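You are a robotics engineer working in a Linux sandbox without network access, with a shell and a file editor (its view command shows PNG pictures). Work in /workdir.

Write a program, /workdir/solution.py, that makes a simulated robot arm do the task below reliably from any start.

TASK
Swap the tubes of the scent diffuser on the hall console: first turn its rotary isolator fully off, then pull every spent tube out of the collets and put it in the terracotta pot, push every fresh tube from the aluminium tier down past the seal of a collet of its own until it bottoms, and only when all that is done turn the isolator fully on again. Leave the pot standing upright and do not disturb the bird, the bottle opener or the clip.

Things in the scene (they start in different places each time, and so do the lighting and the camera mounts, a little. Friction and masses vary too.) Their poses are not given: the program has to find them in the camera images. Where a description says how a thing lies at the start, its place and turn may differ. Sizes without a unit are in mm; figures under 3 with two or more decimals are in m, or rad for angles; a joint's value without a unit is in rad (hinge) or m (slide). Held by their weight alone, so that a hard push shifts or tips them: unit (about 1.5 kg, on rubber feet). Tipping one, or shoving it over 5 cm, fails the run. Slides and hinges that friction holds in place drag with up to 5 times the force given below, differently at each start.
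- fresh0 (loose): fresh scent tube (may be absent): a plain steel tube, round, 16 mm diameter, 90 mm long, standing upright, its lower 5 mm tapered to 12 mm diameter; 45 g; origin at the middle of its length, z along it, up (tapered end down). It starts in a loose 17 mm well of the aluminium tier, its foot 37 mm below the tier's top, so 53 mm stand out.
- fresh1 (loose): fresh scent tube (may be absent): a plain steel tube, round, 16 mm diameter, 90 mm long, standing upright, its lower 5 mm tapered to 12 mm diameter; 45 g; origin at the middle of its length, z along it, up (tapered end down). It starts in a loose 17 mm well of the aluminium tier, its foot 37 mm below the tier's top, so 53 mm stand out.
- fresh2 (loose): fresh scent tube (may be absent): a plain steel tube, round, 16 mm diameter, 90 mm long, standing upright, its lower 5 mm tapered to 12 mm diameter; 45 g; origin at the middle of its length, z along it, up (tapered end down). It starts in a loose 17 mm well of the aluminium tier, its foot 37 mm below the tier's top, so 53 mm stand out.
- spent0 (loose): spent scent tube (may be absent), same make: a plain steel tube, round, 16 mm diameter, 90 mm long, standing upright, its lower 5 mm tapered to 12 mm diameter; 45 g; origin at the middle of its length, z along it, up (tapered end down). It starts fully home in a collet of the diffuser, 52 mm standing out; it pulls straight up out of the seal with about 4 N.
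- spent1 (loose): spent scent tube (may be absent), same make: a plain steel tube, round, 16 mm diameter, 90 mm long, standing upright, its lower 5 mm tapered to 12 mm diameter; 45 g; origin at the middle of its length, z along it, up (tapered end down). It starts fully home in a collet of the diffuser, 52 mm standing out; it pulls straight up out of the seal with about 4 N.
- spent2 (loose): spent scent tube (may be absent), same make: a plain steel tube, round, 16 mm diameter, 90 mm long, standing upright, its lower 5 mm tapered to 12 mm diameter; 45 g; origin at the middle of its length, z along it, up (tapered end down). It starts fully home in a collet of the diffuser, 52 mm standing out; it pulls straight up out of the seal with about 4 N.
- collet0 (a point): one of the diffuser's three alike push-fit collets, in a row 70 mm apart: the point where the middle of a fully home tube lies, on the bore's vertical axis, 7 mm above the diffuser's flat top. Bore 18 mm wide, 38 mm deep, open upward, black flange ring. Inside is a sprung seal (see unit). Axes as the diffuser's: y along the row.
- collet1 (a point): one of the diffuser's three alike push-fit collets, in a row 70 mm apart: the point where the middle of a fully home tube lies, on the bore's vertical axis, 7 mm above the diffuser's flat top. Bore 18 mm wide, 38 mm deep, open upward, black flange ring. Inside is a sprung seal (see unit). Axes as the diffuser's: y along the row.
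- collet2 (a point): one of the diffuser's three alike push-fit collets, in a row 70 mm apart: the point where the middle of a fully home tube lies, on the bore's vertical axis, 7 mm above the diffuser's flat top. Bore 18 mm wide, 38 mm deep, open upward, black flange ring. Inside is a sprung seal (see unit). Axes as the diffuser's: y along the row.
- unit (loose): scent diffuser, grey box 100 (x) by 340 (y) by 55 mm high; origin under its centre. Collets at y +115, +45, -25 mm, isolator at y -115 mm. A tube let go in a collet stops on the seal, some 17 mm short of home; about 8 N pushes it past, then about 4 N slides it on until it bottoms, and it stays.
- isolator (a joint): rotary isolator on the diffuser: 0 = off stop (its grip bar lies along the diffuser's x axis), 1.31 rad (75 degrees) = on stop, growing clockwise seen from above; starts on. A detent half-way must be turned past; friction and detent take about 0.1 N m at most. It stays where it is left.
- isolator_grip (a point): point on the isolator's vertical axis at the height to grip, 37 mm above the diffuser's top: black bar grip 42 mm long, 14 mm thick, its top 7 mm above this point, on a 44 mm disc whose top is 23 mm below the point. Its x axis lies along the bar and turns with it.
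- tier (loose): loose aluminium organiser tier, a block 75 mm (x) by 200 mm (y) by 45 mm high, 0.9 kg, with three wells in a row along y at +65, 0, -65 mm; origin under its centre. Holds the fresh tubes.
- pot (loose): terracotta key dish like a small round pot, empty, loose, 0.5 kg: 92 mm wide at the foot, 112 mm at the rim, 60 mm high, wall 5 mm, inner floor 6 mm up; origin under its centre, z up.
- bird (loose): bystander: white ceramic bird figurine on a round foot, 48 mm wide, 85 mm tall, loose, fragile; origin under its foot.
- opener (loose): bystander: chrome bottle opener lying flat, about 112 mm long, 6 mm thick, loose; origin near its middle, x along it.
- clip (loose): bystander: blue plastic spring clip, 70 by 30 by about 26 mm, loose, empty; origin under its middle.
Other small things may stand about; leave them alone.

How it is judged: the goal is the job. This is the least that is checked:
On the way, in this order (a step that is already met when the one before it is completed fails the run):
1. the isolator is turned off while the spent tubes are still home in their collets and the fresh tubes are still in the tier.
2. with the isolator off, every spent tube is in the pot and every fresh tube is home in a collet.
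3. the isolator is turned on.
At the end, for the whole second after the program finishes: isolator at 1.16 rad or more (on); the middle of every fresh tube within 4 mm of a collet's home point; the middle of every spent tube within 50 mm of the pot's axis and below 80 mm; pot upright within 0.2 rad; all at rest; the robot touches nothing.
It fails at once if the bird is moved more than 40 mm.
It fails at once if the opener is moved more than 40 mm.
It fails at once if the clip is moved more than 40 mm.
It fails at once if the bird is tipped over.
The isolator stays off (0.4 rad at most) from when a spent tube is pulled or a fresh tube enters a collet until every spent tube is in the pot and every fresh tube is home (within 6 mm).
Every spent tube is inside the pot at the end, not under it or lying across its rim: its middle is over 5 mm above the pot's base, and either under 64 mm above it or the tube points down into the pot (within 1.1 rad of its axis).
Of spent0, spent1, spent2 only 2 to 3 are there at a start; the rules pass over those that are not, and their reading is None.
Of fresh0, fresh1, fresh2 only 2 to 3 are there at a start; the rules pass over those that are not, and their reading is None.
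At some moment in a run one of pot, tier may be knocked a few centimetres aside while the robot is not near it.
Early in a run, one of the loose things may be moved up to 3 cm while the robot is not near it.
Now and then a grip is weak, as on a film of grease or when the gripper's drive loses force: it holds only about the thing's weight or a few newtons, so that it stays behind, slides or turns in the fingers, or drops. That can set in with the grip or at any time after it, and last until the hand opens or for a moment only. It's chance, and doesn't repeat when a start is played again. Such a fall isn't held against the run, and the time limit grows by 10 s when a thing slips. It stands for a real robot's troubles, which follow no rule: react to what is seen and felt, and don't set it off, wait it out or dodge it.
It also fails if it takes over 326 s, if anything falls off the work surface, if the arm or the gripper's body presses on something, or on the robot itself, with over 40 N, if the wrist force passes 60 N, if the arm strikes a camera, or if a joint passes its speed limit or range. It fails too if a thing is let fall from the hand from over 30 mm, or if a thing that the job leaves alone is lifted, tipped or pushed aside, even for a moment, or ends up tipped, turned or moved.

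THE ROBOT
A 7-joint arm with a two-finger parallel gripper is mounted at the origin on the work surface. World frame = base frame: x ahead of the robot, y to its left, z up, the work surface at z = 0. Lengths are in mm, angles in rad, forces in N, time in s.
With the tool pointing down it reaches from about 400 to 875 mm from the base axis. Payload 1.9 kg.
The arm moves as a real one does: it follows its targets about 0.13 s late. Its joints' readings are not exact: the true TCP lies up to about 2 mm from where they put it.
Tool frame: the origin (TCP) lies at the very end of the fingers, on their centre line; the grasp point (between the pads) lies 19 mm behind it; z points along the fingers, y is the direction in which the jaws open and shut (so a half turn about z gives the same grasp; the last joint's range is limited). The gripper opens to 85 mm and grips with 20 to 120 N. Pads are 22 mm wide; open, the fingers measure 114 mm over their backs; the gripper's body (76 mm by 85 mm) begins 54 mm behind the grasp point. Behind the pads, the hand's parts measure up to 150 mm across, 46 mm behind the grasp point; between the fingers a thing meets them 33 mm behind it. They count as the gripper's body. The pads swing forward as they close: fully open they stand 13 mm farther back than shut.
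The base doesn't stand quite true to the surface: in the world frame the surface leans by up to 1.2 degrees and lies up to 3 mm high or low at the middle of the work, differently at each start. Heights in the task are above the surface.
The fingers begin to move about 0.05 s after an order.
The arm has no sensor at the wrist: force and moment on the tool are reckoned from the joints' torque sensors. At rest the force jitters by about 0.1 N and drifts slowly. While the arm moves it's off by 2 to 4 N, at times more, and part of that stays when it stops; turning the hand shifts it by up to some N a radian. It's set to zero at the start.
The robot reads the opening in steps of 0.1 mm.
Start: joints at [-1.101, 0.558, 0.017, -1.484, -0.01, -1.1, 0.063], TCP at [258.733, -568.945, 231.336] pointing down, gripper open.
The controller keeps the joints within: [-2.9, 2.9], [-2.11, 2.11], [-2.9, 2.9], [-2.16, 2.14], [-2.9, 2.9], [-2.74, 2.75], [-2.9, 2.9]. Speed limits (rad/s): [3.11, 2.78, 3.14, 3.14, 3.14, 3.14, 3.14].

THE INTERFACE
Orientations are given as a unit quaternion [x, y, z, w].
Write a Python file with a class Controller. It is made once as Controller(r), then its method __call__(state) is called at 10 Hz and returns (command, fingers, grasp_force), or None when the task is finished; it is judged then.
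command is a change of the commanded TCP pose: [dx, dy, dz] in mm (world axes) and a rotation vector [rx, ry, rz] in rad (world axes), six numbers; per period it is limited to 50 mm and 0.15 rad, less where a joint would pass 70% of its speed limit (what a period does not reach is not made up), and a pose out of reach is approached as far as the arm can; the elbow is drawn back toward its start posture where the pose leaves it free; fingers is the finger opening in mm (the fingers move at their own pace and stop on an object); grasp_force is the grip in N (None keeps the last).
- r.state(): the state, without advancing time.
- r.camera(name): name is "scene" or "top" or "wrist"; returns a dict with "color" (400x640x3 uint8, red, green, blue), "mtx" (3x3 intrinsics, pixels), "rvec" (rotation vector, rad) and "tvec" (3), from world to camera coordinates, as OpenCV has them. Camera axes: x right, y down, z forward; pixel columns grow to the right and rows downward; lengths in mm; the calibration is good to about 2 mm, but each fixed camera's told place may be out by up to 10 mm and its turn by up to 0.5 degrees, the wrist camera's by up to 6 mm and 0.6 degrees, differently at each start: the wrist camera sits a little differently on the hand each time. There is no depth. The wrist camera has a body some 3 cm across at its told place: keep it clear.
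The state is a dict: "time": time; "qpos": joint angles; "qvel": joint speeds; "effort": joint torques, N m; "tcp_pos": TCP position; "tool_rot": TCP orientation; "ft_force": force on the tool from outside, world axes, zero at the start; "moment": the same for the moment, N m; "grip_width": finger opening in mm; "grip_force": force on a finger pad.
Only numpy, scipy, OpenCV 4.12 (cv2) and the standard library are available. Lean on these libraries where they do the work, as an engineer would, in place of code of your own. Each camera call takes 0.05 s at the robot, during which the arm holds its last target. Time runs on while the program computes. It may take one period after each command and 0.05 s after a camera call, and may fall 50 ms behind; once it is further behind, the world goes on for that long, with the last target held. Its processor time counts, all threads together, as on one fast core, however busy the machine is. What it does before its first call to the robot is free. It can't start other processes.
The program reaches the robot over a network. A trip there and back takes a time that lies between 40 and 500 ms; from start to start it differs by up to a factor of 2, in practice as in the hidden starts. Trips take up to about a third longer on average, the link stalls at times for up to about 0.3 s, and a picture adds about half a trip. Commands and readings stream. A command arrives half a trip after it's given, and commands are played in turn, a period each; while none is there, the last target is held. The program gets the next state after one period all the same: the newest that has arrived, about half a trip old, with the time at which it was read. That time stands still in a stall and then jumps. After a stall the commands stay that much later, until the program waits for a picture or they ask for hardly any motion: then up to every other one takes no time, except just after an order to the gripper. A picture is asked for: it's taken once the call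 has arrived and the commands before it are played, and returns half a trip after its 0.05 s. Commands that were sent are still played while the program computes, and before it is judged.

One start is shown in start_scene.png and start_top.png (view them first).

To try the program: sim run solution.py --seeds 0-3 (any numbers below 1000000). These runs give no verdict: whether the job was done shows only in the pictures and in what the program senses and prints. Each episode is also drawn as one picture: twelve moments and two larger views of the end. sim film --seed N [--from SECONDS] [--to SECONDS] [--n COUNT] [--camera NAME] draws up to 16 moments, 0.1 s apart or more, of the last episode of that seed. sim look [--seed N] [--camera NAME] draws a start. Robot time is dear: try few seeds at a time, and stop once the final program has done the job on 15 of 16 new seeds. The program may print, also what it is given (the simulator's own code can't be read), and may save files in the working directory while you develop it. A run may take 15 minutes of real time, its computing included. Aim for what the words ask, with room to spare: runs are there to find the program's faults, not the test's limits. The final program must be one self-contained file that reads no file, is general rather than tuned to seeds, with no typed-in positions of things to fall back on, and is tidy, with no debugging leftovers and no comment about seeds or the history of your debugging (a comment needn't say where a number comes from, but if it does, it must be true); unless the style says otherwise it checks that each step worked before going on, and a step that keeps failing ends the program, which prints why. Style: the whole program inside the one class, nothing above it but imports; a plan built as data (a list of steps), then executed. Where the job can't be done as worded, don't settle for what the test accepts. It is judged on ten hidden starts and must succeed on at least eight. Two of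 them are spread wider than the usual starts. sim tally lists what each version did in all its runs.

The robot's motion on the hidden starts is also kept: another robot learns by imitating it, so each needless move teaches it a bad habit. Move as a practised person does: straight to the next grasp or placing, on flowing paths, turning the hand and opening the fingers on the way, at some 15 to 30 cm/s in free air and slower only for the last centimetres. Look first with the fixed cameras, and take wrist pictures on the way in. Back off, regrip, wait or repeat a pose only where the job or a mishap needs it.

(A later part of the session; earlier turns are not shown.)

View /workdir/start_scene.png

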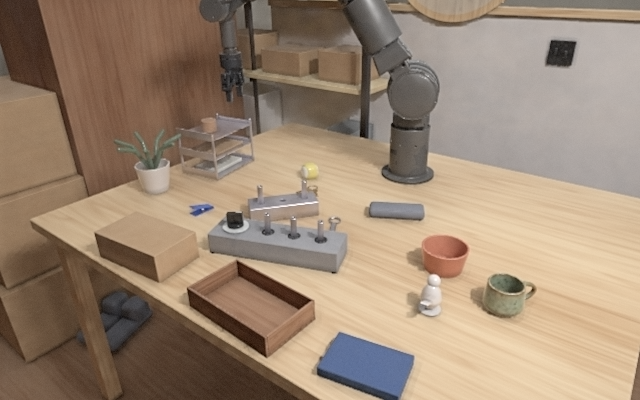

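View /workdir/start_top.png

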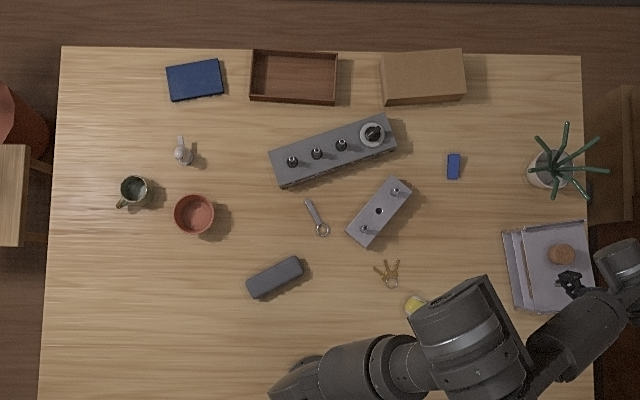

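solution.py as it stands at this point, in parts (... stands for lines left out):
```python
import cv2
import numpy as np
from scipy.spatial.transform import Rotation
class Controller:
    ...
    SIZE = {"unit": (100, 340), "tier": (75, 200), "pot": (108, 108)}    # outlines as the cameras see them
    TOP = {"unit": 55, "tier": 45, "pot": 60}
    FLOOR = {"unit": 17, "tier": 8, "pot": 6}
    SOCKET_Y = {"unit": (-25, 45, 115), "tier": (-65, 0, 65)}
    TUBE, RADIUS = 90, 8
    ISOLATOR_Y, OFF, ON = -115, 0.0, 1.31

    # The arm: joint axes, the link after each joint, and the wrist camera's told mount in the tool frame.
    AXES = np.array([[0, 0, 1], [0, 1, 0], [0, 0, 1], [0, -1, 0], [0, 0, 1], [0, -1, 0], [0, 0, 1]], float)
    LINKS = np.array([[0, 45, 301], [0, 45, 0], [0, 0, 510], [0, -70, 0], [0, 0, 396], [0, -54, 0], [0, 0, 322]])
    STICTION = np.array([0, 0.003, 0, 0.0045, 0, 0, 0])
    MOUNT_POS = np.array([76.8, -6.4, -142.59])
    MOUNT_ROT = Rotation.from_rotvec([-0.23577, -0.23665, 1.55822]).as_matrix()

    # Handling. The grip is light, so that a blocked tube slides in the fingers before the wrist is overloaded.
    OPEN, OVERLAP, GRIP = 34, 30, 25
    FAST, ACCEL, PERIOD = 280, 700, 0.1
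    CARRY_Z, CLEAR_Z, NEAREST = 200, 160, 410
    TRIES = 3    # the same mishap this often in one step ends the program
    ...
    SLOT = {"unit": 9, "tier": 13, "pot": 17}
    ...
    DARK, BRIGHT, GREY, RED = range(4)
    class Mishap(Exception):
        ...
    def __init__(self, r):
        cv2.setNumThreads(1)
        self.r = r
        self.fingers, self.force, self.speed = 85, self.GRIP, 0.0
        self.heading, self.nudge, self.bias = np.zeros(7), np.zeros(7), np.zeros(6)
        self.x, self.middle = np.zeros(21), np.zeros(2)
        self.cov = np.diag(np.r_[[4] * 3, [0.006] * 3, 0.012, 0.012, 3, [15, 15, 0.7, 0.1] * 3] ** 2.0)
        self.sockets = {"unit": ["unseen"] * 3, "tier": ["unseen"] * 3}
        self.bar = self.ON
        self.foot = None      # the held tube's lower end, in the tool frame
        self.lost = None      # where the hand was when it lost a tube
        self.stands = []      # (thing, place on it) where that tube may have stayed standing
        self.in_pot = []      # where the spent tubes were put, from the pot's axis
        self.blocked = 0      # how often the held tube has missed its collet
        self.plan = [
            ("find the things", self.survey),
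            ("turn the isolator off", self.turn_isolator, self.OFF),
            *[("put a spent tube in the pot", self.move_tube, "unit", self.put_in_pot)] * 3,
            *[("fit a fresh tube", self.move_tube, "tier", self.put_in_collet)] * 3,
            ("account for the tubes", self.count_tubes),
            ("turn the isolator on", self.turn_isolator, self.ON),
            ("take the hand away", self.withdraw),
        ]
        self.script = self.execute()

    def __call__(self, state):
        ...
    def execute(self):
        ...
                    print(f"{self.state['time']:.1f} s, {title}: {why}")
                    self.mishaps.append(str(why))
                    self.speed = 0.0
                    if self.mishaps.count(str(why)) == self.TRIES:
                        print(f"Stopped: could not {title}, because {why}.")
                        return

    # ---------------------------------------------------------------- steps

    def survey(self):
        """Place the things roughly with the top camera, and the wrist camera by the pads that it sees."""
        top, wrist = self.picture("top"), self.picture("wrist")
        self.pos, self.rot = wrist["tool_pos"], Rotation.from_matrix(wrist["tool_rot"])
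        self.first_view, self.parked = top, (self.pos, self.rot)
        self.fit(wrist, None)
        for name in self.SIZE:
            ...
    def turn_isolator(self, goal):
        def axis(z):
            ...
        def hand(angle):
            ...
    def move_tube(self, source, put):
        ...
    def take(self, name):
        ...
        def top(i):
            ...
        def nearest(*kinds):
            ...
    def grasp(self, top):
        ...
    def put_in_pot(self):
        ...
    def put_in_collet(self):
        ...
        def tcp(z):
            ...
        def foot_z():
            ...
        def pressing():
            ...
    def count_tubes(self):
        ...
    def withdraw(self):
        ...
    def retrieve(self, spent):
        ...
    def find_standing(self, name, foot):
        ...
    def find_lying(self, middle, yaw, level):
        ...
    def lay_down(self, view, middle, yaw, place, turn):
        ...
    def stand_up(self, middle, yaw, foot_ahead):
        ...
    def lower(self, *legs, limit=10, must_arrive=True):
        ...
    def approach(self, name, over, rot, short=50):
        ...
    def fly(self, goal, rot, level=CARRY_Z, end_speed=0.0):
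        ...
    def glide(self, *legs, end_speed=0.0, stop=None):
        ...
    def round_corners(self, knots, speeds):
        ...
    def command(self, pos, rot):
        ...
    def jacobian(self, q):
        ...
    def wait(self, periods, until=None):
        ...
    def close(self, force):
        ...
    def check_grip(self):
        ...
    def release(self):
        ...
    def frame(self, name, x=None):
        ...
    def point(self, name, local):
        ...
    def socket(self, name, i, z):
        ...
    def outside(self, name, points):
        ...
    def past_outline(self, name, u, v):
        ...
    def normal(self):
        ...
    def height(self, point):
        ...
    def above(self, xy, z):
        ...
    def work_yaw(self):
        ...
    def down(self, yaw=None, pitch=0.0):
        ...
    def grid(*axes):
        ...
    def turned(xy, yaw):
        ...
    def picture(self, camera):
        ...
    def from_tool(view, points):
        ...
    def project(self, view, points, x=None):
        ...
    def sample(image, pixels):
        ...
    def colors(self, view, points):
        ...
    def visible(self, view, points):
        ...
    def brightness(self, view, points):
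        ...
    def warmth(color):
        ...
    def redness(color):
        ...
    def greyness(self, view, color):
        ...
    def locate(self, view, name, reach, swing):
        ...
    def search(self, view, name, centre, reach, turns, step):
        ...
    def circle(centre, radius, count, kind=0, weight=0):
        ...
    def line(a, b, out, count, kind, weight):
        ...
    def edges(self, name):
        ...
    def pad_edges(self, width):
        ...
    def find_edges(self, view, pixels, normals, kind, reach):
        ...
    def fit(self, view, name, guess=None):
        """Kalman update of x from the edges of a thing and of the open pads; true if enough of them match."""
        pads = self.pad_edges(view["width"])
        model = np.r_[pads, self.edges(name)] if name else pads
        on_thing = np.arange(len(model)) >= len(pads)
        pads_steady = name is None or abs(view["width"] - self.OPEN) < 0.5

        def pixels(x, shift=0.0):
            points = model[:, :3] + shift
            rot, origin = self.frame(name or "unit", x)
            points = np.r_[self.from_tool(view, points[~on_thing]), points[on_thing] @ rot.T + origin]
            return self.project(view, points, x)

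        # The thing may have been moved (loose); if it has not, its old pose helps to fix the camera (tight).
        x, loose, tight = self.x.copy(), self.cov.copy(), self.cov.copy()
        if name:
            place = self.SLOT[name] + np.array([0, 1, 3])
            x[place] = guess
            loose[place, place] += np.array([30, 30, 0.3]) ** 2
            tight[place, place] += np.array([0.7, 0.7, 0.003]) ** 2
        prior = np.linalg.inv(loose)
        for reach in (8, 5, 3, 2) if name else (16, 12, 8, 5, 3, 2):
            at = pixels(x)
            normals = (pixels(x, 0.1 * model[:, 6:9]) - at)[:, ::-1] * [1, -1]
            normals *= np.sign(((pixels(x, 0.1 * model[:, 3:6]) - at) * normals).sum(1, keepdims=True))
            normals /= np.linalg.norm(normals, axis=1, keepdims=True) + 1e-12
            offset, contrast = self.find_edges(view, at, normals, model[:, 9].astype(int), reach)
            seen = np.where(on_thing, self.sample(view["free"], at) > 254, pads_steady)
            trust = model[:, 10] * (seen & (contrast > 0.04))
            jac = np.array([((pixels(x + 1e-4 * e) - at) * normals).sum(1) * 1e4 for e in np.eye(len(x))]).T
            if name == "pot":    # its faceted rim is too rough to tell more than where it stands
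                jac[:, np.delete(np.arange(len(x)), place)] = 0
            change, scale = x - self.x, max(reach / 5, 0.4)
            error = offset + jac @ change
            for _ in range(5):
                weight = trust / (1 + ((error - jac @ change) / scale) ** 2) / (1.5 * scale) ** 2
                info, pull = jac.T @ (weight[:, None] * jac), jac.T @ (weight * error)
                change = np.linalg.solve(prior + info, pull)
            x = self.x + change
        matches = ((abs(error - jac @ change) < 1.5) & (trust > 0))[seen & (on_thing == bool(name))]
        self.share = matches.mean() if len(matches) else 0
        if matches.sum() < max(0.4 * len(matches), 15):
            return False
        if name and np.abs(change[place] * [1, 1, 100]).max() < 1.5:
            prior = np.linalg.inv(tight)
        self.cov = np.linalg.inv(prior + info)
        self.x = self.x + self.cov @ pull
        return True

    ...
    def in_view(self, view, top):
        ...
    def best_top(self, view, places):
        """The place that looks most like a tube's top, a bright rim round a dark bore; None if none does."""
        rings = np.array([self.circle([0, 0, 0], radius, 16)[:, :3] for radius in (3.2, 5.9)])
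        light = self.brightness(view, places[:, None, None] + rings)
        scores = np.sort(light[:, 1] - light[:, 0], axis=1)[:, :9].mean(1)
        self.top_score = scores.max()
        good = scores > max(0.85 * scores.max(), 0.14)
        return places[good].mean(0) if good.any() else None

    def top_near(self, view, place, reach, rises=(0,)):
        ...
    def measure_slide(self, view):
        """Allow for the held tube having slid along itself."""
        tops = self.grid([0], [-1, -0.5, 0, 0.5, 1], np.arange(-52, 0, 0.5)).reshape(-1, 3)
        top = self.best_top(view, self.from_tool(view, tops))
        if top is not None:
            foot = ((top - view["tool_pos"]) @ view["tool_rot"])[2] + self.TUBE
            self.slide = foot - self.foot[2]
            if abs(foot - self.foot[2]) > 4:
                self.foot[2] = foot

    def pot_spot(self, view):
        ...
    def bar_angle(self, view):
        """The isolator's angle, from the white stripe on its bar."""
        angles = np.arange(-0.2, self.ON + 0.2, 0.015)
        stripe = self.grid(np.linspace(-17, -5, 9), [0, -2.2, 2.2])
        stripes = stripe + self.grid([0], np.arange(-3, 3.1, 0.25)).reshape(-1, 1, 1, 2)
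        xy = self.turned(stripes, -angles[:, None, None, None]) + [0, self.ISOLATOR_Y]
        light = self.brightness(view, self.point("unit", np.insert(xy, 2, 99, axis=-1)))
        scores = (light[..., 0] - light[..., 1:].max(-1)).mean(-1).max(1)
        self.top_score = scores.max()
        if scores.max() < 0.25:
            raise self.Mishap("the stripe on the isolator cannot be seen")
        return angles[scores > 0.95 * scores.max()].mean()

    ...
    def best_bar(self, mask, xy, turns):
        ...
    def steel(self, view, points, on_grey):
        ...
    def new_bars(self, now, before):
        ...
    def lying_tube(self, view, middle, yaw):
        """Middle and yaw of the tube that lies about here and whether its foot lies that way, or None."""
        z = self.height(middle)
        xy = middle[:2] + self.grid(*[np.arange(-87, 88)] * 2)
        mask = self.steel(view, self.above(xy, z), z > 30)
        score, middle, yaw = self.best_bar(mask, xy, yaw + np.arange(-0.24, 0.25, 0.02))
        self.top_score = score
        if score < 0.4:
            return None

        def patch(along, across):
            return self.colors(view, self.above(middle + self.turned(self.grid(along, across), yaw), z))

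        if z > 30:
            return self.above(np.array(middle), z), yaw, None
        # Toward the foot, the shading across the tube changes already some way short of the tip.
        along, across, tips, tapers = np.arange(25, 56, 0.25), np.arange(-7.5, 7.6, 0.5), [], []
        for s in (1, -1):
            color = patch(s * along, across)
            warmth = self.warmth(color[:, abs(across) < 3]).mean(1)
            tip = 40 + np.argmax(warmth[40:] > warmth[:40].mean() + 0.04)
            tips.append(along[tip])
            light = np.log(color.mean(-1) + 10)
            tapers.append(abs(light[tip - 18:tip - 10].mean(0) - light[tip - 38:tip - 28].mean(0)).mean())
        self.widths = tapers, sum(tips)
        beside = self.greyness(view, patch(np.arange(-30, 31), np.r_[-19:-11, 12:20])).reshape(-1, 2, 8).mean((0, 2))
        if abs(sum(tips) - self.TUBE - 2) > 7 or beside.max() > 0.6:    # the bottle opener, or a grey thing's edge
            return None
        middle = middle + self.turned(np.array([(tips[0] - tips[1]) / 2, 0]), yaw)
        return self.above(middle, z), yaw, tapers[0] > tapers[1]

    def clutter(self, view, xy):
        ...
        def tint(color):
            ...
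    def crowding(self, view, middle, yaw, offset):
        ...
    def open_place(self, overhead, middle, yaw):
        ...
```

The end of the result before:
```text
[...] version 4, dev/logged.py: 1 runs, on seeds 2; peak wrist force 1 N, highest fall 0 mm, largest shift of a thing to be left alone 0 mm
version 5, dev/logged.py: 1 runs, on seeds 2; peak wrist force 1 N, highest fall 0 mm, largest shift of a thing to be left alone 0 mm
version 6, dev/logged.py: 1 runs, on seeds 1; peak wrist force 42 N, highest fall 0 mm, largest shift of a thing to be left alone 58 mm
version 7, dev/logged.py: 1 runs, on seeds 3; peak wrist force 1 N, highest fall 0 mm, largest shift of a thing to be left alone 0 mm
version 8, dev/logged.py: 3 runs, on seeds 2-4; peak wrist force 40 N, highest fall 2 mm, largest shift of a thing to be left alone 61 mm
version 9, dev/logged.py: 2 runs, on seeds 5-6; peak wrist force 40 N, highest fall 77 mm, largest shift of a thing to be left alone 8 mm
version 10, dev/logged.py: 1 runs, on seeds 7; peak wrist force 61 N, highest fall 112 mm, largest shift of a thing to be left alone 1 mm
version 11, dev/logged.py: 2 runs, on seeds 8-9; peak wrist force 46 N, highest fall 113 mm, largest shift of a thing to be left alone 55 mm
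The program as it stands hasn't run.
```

```bash
cd /workdir && cp solution.py dev/solution_dbg.py && python3 - <<'E'
s=open('solution.py').read()
for l in ["        self.share = matches.mean() if len(matches) else 0\n","        self.top_score = scores.max()\n","            self.slide = foot - self.foot[2]\n","        self.top_score = score\n","        self.widths = tapers, sum(tips)\n"]:
    assert l in s; s=s.replace(l,"")
s=s.replace("""        self.blocked = 0      # how often the held tube has missed its collet
""","""        self.blocked = 0      # how often the held tube has missed its collet
        self.mishaps = []     # what has gone wrong in the present step
        self.free_force = 0.0    # the upward force reading before the last grip
        self.state = self.pos = self.rot = None    # the last reading, and the commanded pose
        self.first_view = self.parked = self.unit_flip = None    # set by survey
""")
s=s.replace("""    STICTION = np.array([0, 0.003, 0, 0.0045, 0, 0, 0])
""","""    STICTION = np.array([0, 0.003, 0, 0.0045, 0, 0, 0])    # the nudge that each joint needs to reverse
""")
s=s.replace("""                        return

    # ---------------------------------------------------------------- steps""","""                        return
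        print(f"Done at {self.state['time']:.1f} s: {len(self.in_pot)} spent tubes in the pot, "
              f"{self.sockets['unit'].count('home')} fresh ones home, the isolator at {self.bar:.2f} rad.")

    # ---------------------------------------------------------------- steps""")
open('solution.py','w').write(s)
E
cat > dev/mk.py <<'E'
import sys
s=open('/workdir/solution.py').read()
def ins(after,line):
    global s
    assert after in s, after
    s=s.replace(after,after+line)
ins("[seen & (on_thing == bool(name))]\n","        self.share = matches.mean() if len(matches) else 0\n")
ins("[:, :9].mean(1)\n","        self.top_score = scores.max()\n")
ins(".mean(-1).max(1)\n","        self.top_score = scores.max()\n")
ins("[2] + self.TUBE\n","            self.slide = foot - self.foot[2]\n")
ins("np.arange(-0.24, 0.25, 0.02))\n","        self.top_score = score\n")
ins("tip - 28].mean(0)).mean())\n","        self.widths = tapers, sum(tips)\n")
print(s)
E
cat > dev/go.sh <<'E'
#!/bin/bash
cd /workdir; python3 dev/mk.py | cat - dev/wrap.py $2 > dev/logged.py; sim run dev/logged.py --seeds $1
E
dev/go.sh 10-12
```

```text
seed 10: ran (65.52 s)
  peaks (forces smoothed over 0.04 s; joint_speed as a share of its limit): {'wrist_N': 41.46, 'joint_speed': 0.24}
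  printed:
    id 120949
    0.0 #1 None 1.00 [ 3.28  3.76 -2.44 -0.  ] [-0.  3.  4.  0.  0.] 0.0
    2.6 #2 unit 0.99 [620.87 -23.94  -0.01  -0.07] [-1.  3.  4. -4.  1.] -0.3
       bar 0.003 0.99
    7.9 #4 unit 0.94 [622.   -23.15   0.01  -0.08] [-1.  4.  4. -9. 12.] 0.3
       #4 top 3 [-0.3  0.5 -0. ] 1.03
       #4 top 3 [-0.2  0.2  0. ] 0.95
       #4 top 3 [-0.2  0.1  0. ] 0.98
    11.8 #5 pot 0.82 [443.19 240.64   0.     0.  ] [-1.  4.  4. -9. 12.] 0.3
       slide 2.2 0.45
       spot [-26.   0.   0.]
       #6 top 7 [ 1. -1.  0.] 0.78
    15.8 #7 unit 0.96 [622.36 -22.91   0.01  -0.08] [ -1.   5.   4. -10.  10.] 0.2
       #7 top 3 [-0.2  0.9  0. ] 0.77
       #7 top 3 [-0.1  0.5 -0. ] 0.74
    19.4 #8 pot 0.70 [480.12 233.3    0.     0.  ] [ -1.   5.   4. -10.  10.] 0.2
       slide 1.3 0.45
       spot [0. 0. 0.]
       #9 top 7 [0.3 0.1 0. ] 0.8
    23.2 #10 unit 0.94 [620.76 -23.32   0.01  -0.07] [-1.  5.  4. -8. 10.] 0.1
       #10 top 3 [-0.1  0.4  0. ] 0.83
    26.8 #11 pot 0.80 [481.07 232.89   0.     0.  ] [-1.  5.  4. -8. 10.] 0.1
       slide 1.3 0.55
       spot [26. -0. -0.]
       #12 top 7 [-0.4  1.3 -0. ] 0.9
    31.4 #13 tier 0.97 [ 453.9  -200.85    0.1     0.18] [-1.  6.  4. -9. 10.] 0.2
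       #13 top 3 [0.9 0.4 0. ] 0.63
       #13 top 3 [1.1 0.7 0. ] 0.66
       #13 top 3 [1.1 0.5 0. ] 0.81
    34.9 #14 unit 1.00 [619.84 -23.6   -0.11  -0.07] [-0.  5.  5. -8. 11.] 0.2
       slide 1.7 0.39
       #15 top 4 [-2.4 -1.   0. ] 0.79
    40.2 #16 tier 1.00 [ 453.3  -200.02    0.16    0.19] [-1.  5.  5. -8. 11.] 0.3
       #16 top 3 [0.6 1.2 0. ] 0.77
    40.6 #17 tier 1.00 [ 453.1  -199.81    0.2     0.19] [-1.  5.  5. -9. 11.] 0.3
       #17 top 3 [1.1 0.9 0. ] 0.72
       #17 top 3 [ 1.3  1.1 -0. ] 0.72
    44.2 #18 unit 0.97 [619.68 -23.58  -0.19  -0.07] [-1.  5.  5. -9. 11.] 0.3
       slide 1.7 0.38
       #19 top 4 [-1.4  0.8 -0. ] 0.77
    49.7 #20 tier 0.97 [ 452.75 -199.49    0.26    0.19] [-1.  5.  5. -9. 11.] 0.3
       #20 top 3 [1.1 1.1 0. ] 0.74
    54.0 #21 unit 0.93 [619.58 -23.55  -0.24  -0.07] [-1.  5.  4. -9. 10.] 0.3
       slide 3.6 0.28
       #22 top 4 [-0.9 -1.2  0. ] 0.78
    59.1 #23 unit 0.94 [619.5  -23.87  -0.21  -0.07] [ -1.   5.   4. -10.  10.] 0.2
       bar 1.315 0.60
    Done at 64.1 s: 3 spent tubes in the pot, 3 fresh ones home, the isolator at 1.32 rad.
seed 11: stopped at 21.32 s: the force at the wrist passed 60 N (21.32 s)
  peaks (forces smoothed over 0.04 s; joint_speed as a share of its limit): {'wrist_N': 60.3, 'joint_speed': 0.23}
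  printed:
    id 300622
    0.0 #1 None 1.00 [ 4.44 -1.08 -1.35  0.  ] [ 0. -2. -3.  0.  0.] 0.0
    2.1 #2 unit 0.97 [ 551.11 -111.8    -0.     -0.09] [ 0. -2. -3.  7.  4.] -0.1
       bar 0.003 1.13
    7.5 #4 unit 0.86 [ 552.81 -111.98   -0.03   -0.1 ] [ 1. -5. -3.  5. -7.] -0.6
       #4 top 3 None -0.01
       #4 top 3 [-0.5  0.   0. ] 0.63
       #4 top 3 [-0.4  0.   0. ] 0.59
    11.4 #5 pot 0.86 [ 396.96 -324.52    0.     -0.  ] [ 1. -5. -3.  5. -7.] -0.6
       slide 1.6 0.42
       spot [-26.  -0.   0.]
       #6 top 7 [ 2. -1.  0.] 0.58
    15.5 #7 unit 0.88 [ 554.23 -110.68   -0.03   -0.1 ] [ 2. -6. -2.  6. -7.] -0.6
       #7 top 3 [-0.5 -0.4  0. ] 0.53
    19.6 #8 pot 0.90 [ 397.17 -324.32    0.      0.  ] [ 2. -6. -2.  6. -7.] -0.6
       slide -0.6 0.35
       spot [0. 0. 0.]
seed 12: ran (54.59 s, 0.05 s of it while the program computed)
  peaks (forces smoothed over 0.04 s; joint_speed as a share of its limit): {'wrist_N': 40.31, 'joint_speed': 0.24}
  printed:
    id 92452
    0.0 #1 None 1.00 [-2.27  0.5   4.07  0.  ] [0. 2. 0. 0. 0.] 0.0
    3.0 #2 unit 1.00 [678.5   73.86   0.25  -0.12] [-1.  5. -0.  6. -5.] 4.7
       bar 0.003 0.98
    7.9 #4 unit 0.89 [679.08  74.18   0.21  -0.13] [-2.  5. -0.  5. -7.] 3.8
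       #4 top 3 [-0.6  0.1  0. ] 0.88
       #4 top 3 [-0.2  0.   0. ] 0.9
       #4 top 3 [-0.  0.  0.] 0.65
    11.7 #5 pot 0.79 [390.65 307.16   0.     0.  ] [-2.  5. -0.  5. -7.] 3.8
       slide 2.2 0.48
       spot [-26.   0.   0.]
       #6 top 7 [ 3.7 -0.9  0. ] 0.77
    15.6 #7 unit 0.96 [679.41  73.81   0.19  -0.13] [-1.  8. -0.  6. -9.] 3.4
       #7 top 3 [0.  0.6 0. ] 0.8
       #7 top 3 [0.1 0.5 0. ] 0.9
    19.4 #8 pot 0.73 [455.68 314.98   0.     0.  ] [-1.  8. -0.  6. -9.] 3.4
       slide 1.1 0.39
       spot [ 0. 20.  0.]
       #9 top 7 [ 2.1 -1.4  0. ] 0.68
    23.2 #10 unit 0.90 [678.11  73.58   0.19  -0.12] [-1.  8. -0.  6. -9.] 3.5
       #10 top 3 [0.1 0.4 0. ] 0.85
    26.8 #11 pot 0.76 [455.94 314.95   0.     0.  ] [-1.  8. -0.  6. -9.] 3.5
       slide 0.8 0.50
       spot [26. -6. -0.]
       #12 top 7 [0.1 1.1 0. ] 0.67
    31.0 #13 tier 0.92 [ 561.42 -151.94    0.06    0.41] [-1.  8. -0.  6. -9.] 3.5
       #13 top 3 [-0.4  0.8  0. ] 0.68
       #13 top 3 None 0.01
       #13 top 3 [-0.1  0.1 -0. ] 0.71
    34.5 #14 unit 1.00 [677.4   73.85   0.12  -0.12] [-1.  8.  0.  6. -9.] 3.5
       slide 1.7 0.57
       #15 top 4 [-1.2 -1.1  0. ] 0.74
    39.8 #16 tier 0.94 [ 561.46 -151.76    0.07    0.41] [-1.  8.  0.  6. -9.] 3.5
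       #16 top 3 [-0.3  0.7  0. ] 0.77
    43.6 #17 unit 0.93 [677.33  73.81   0.14  -0.12] [-1.  8.  0.  6. -9.] 3.5
       slide 1.4 0.46
       #18 top 4 [ 0. -1.  0.] 0.65
    48.2 #19 unit 0.91 [677.36  73.68   0.15  -0.12] [-0.  8.  0.  5. -9.] 3.5
       bar 1.300 1.06
    Done at 53.2 s: 3 spent tubes in the pot, 2 fresh ones home, the isolator at 1.30 rad.
seed 10 drawn, picture: /workdir/pics/film_42_10.png
seed 11 drawn, picture: /workdir/pics/film_42_11.png
seed 12 drawn, picture: /workdir/pics/film_42_12.png
3 run
```

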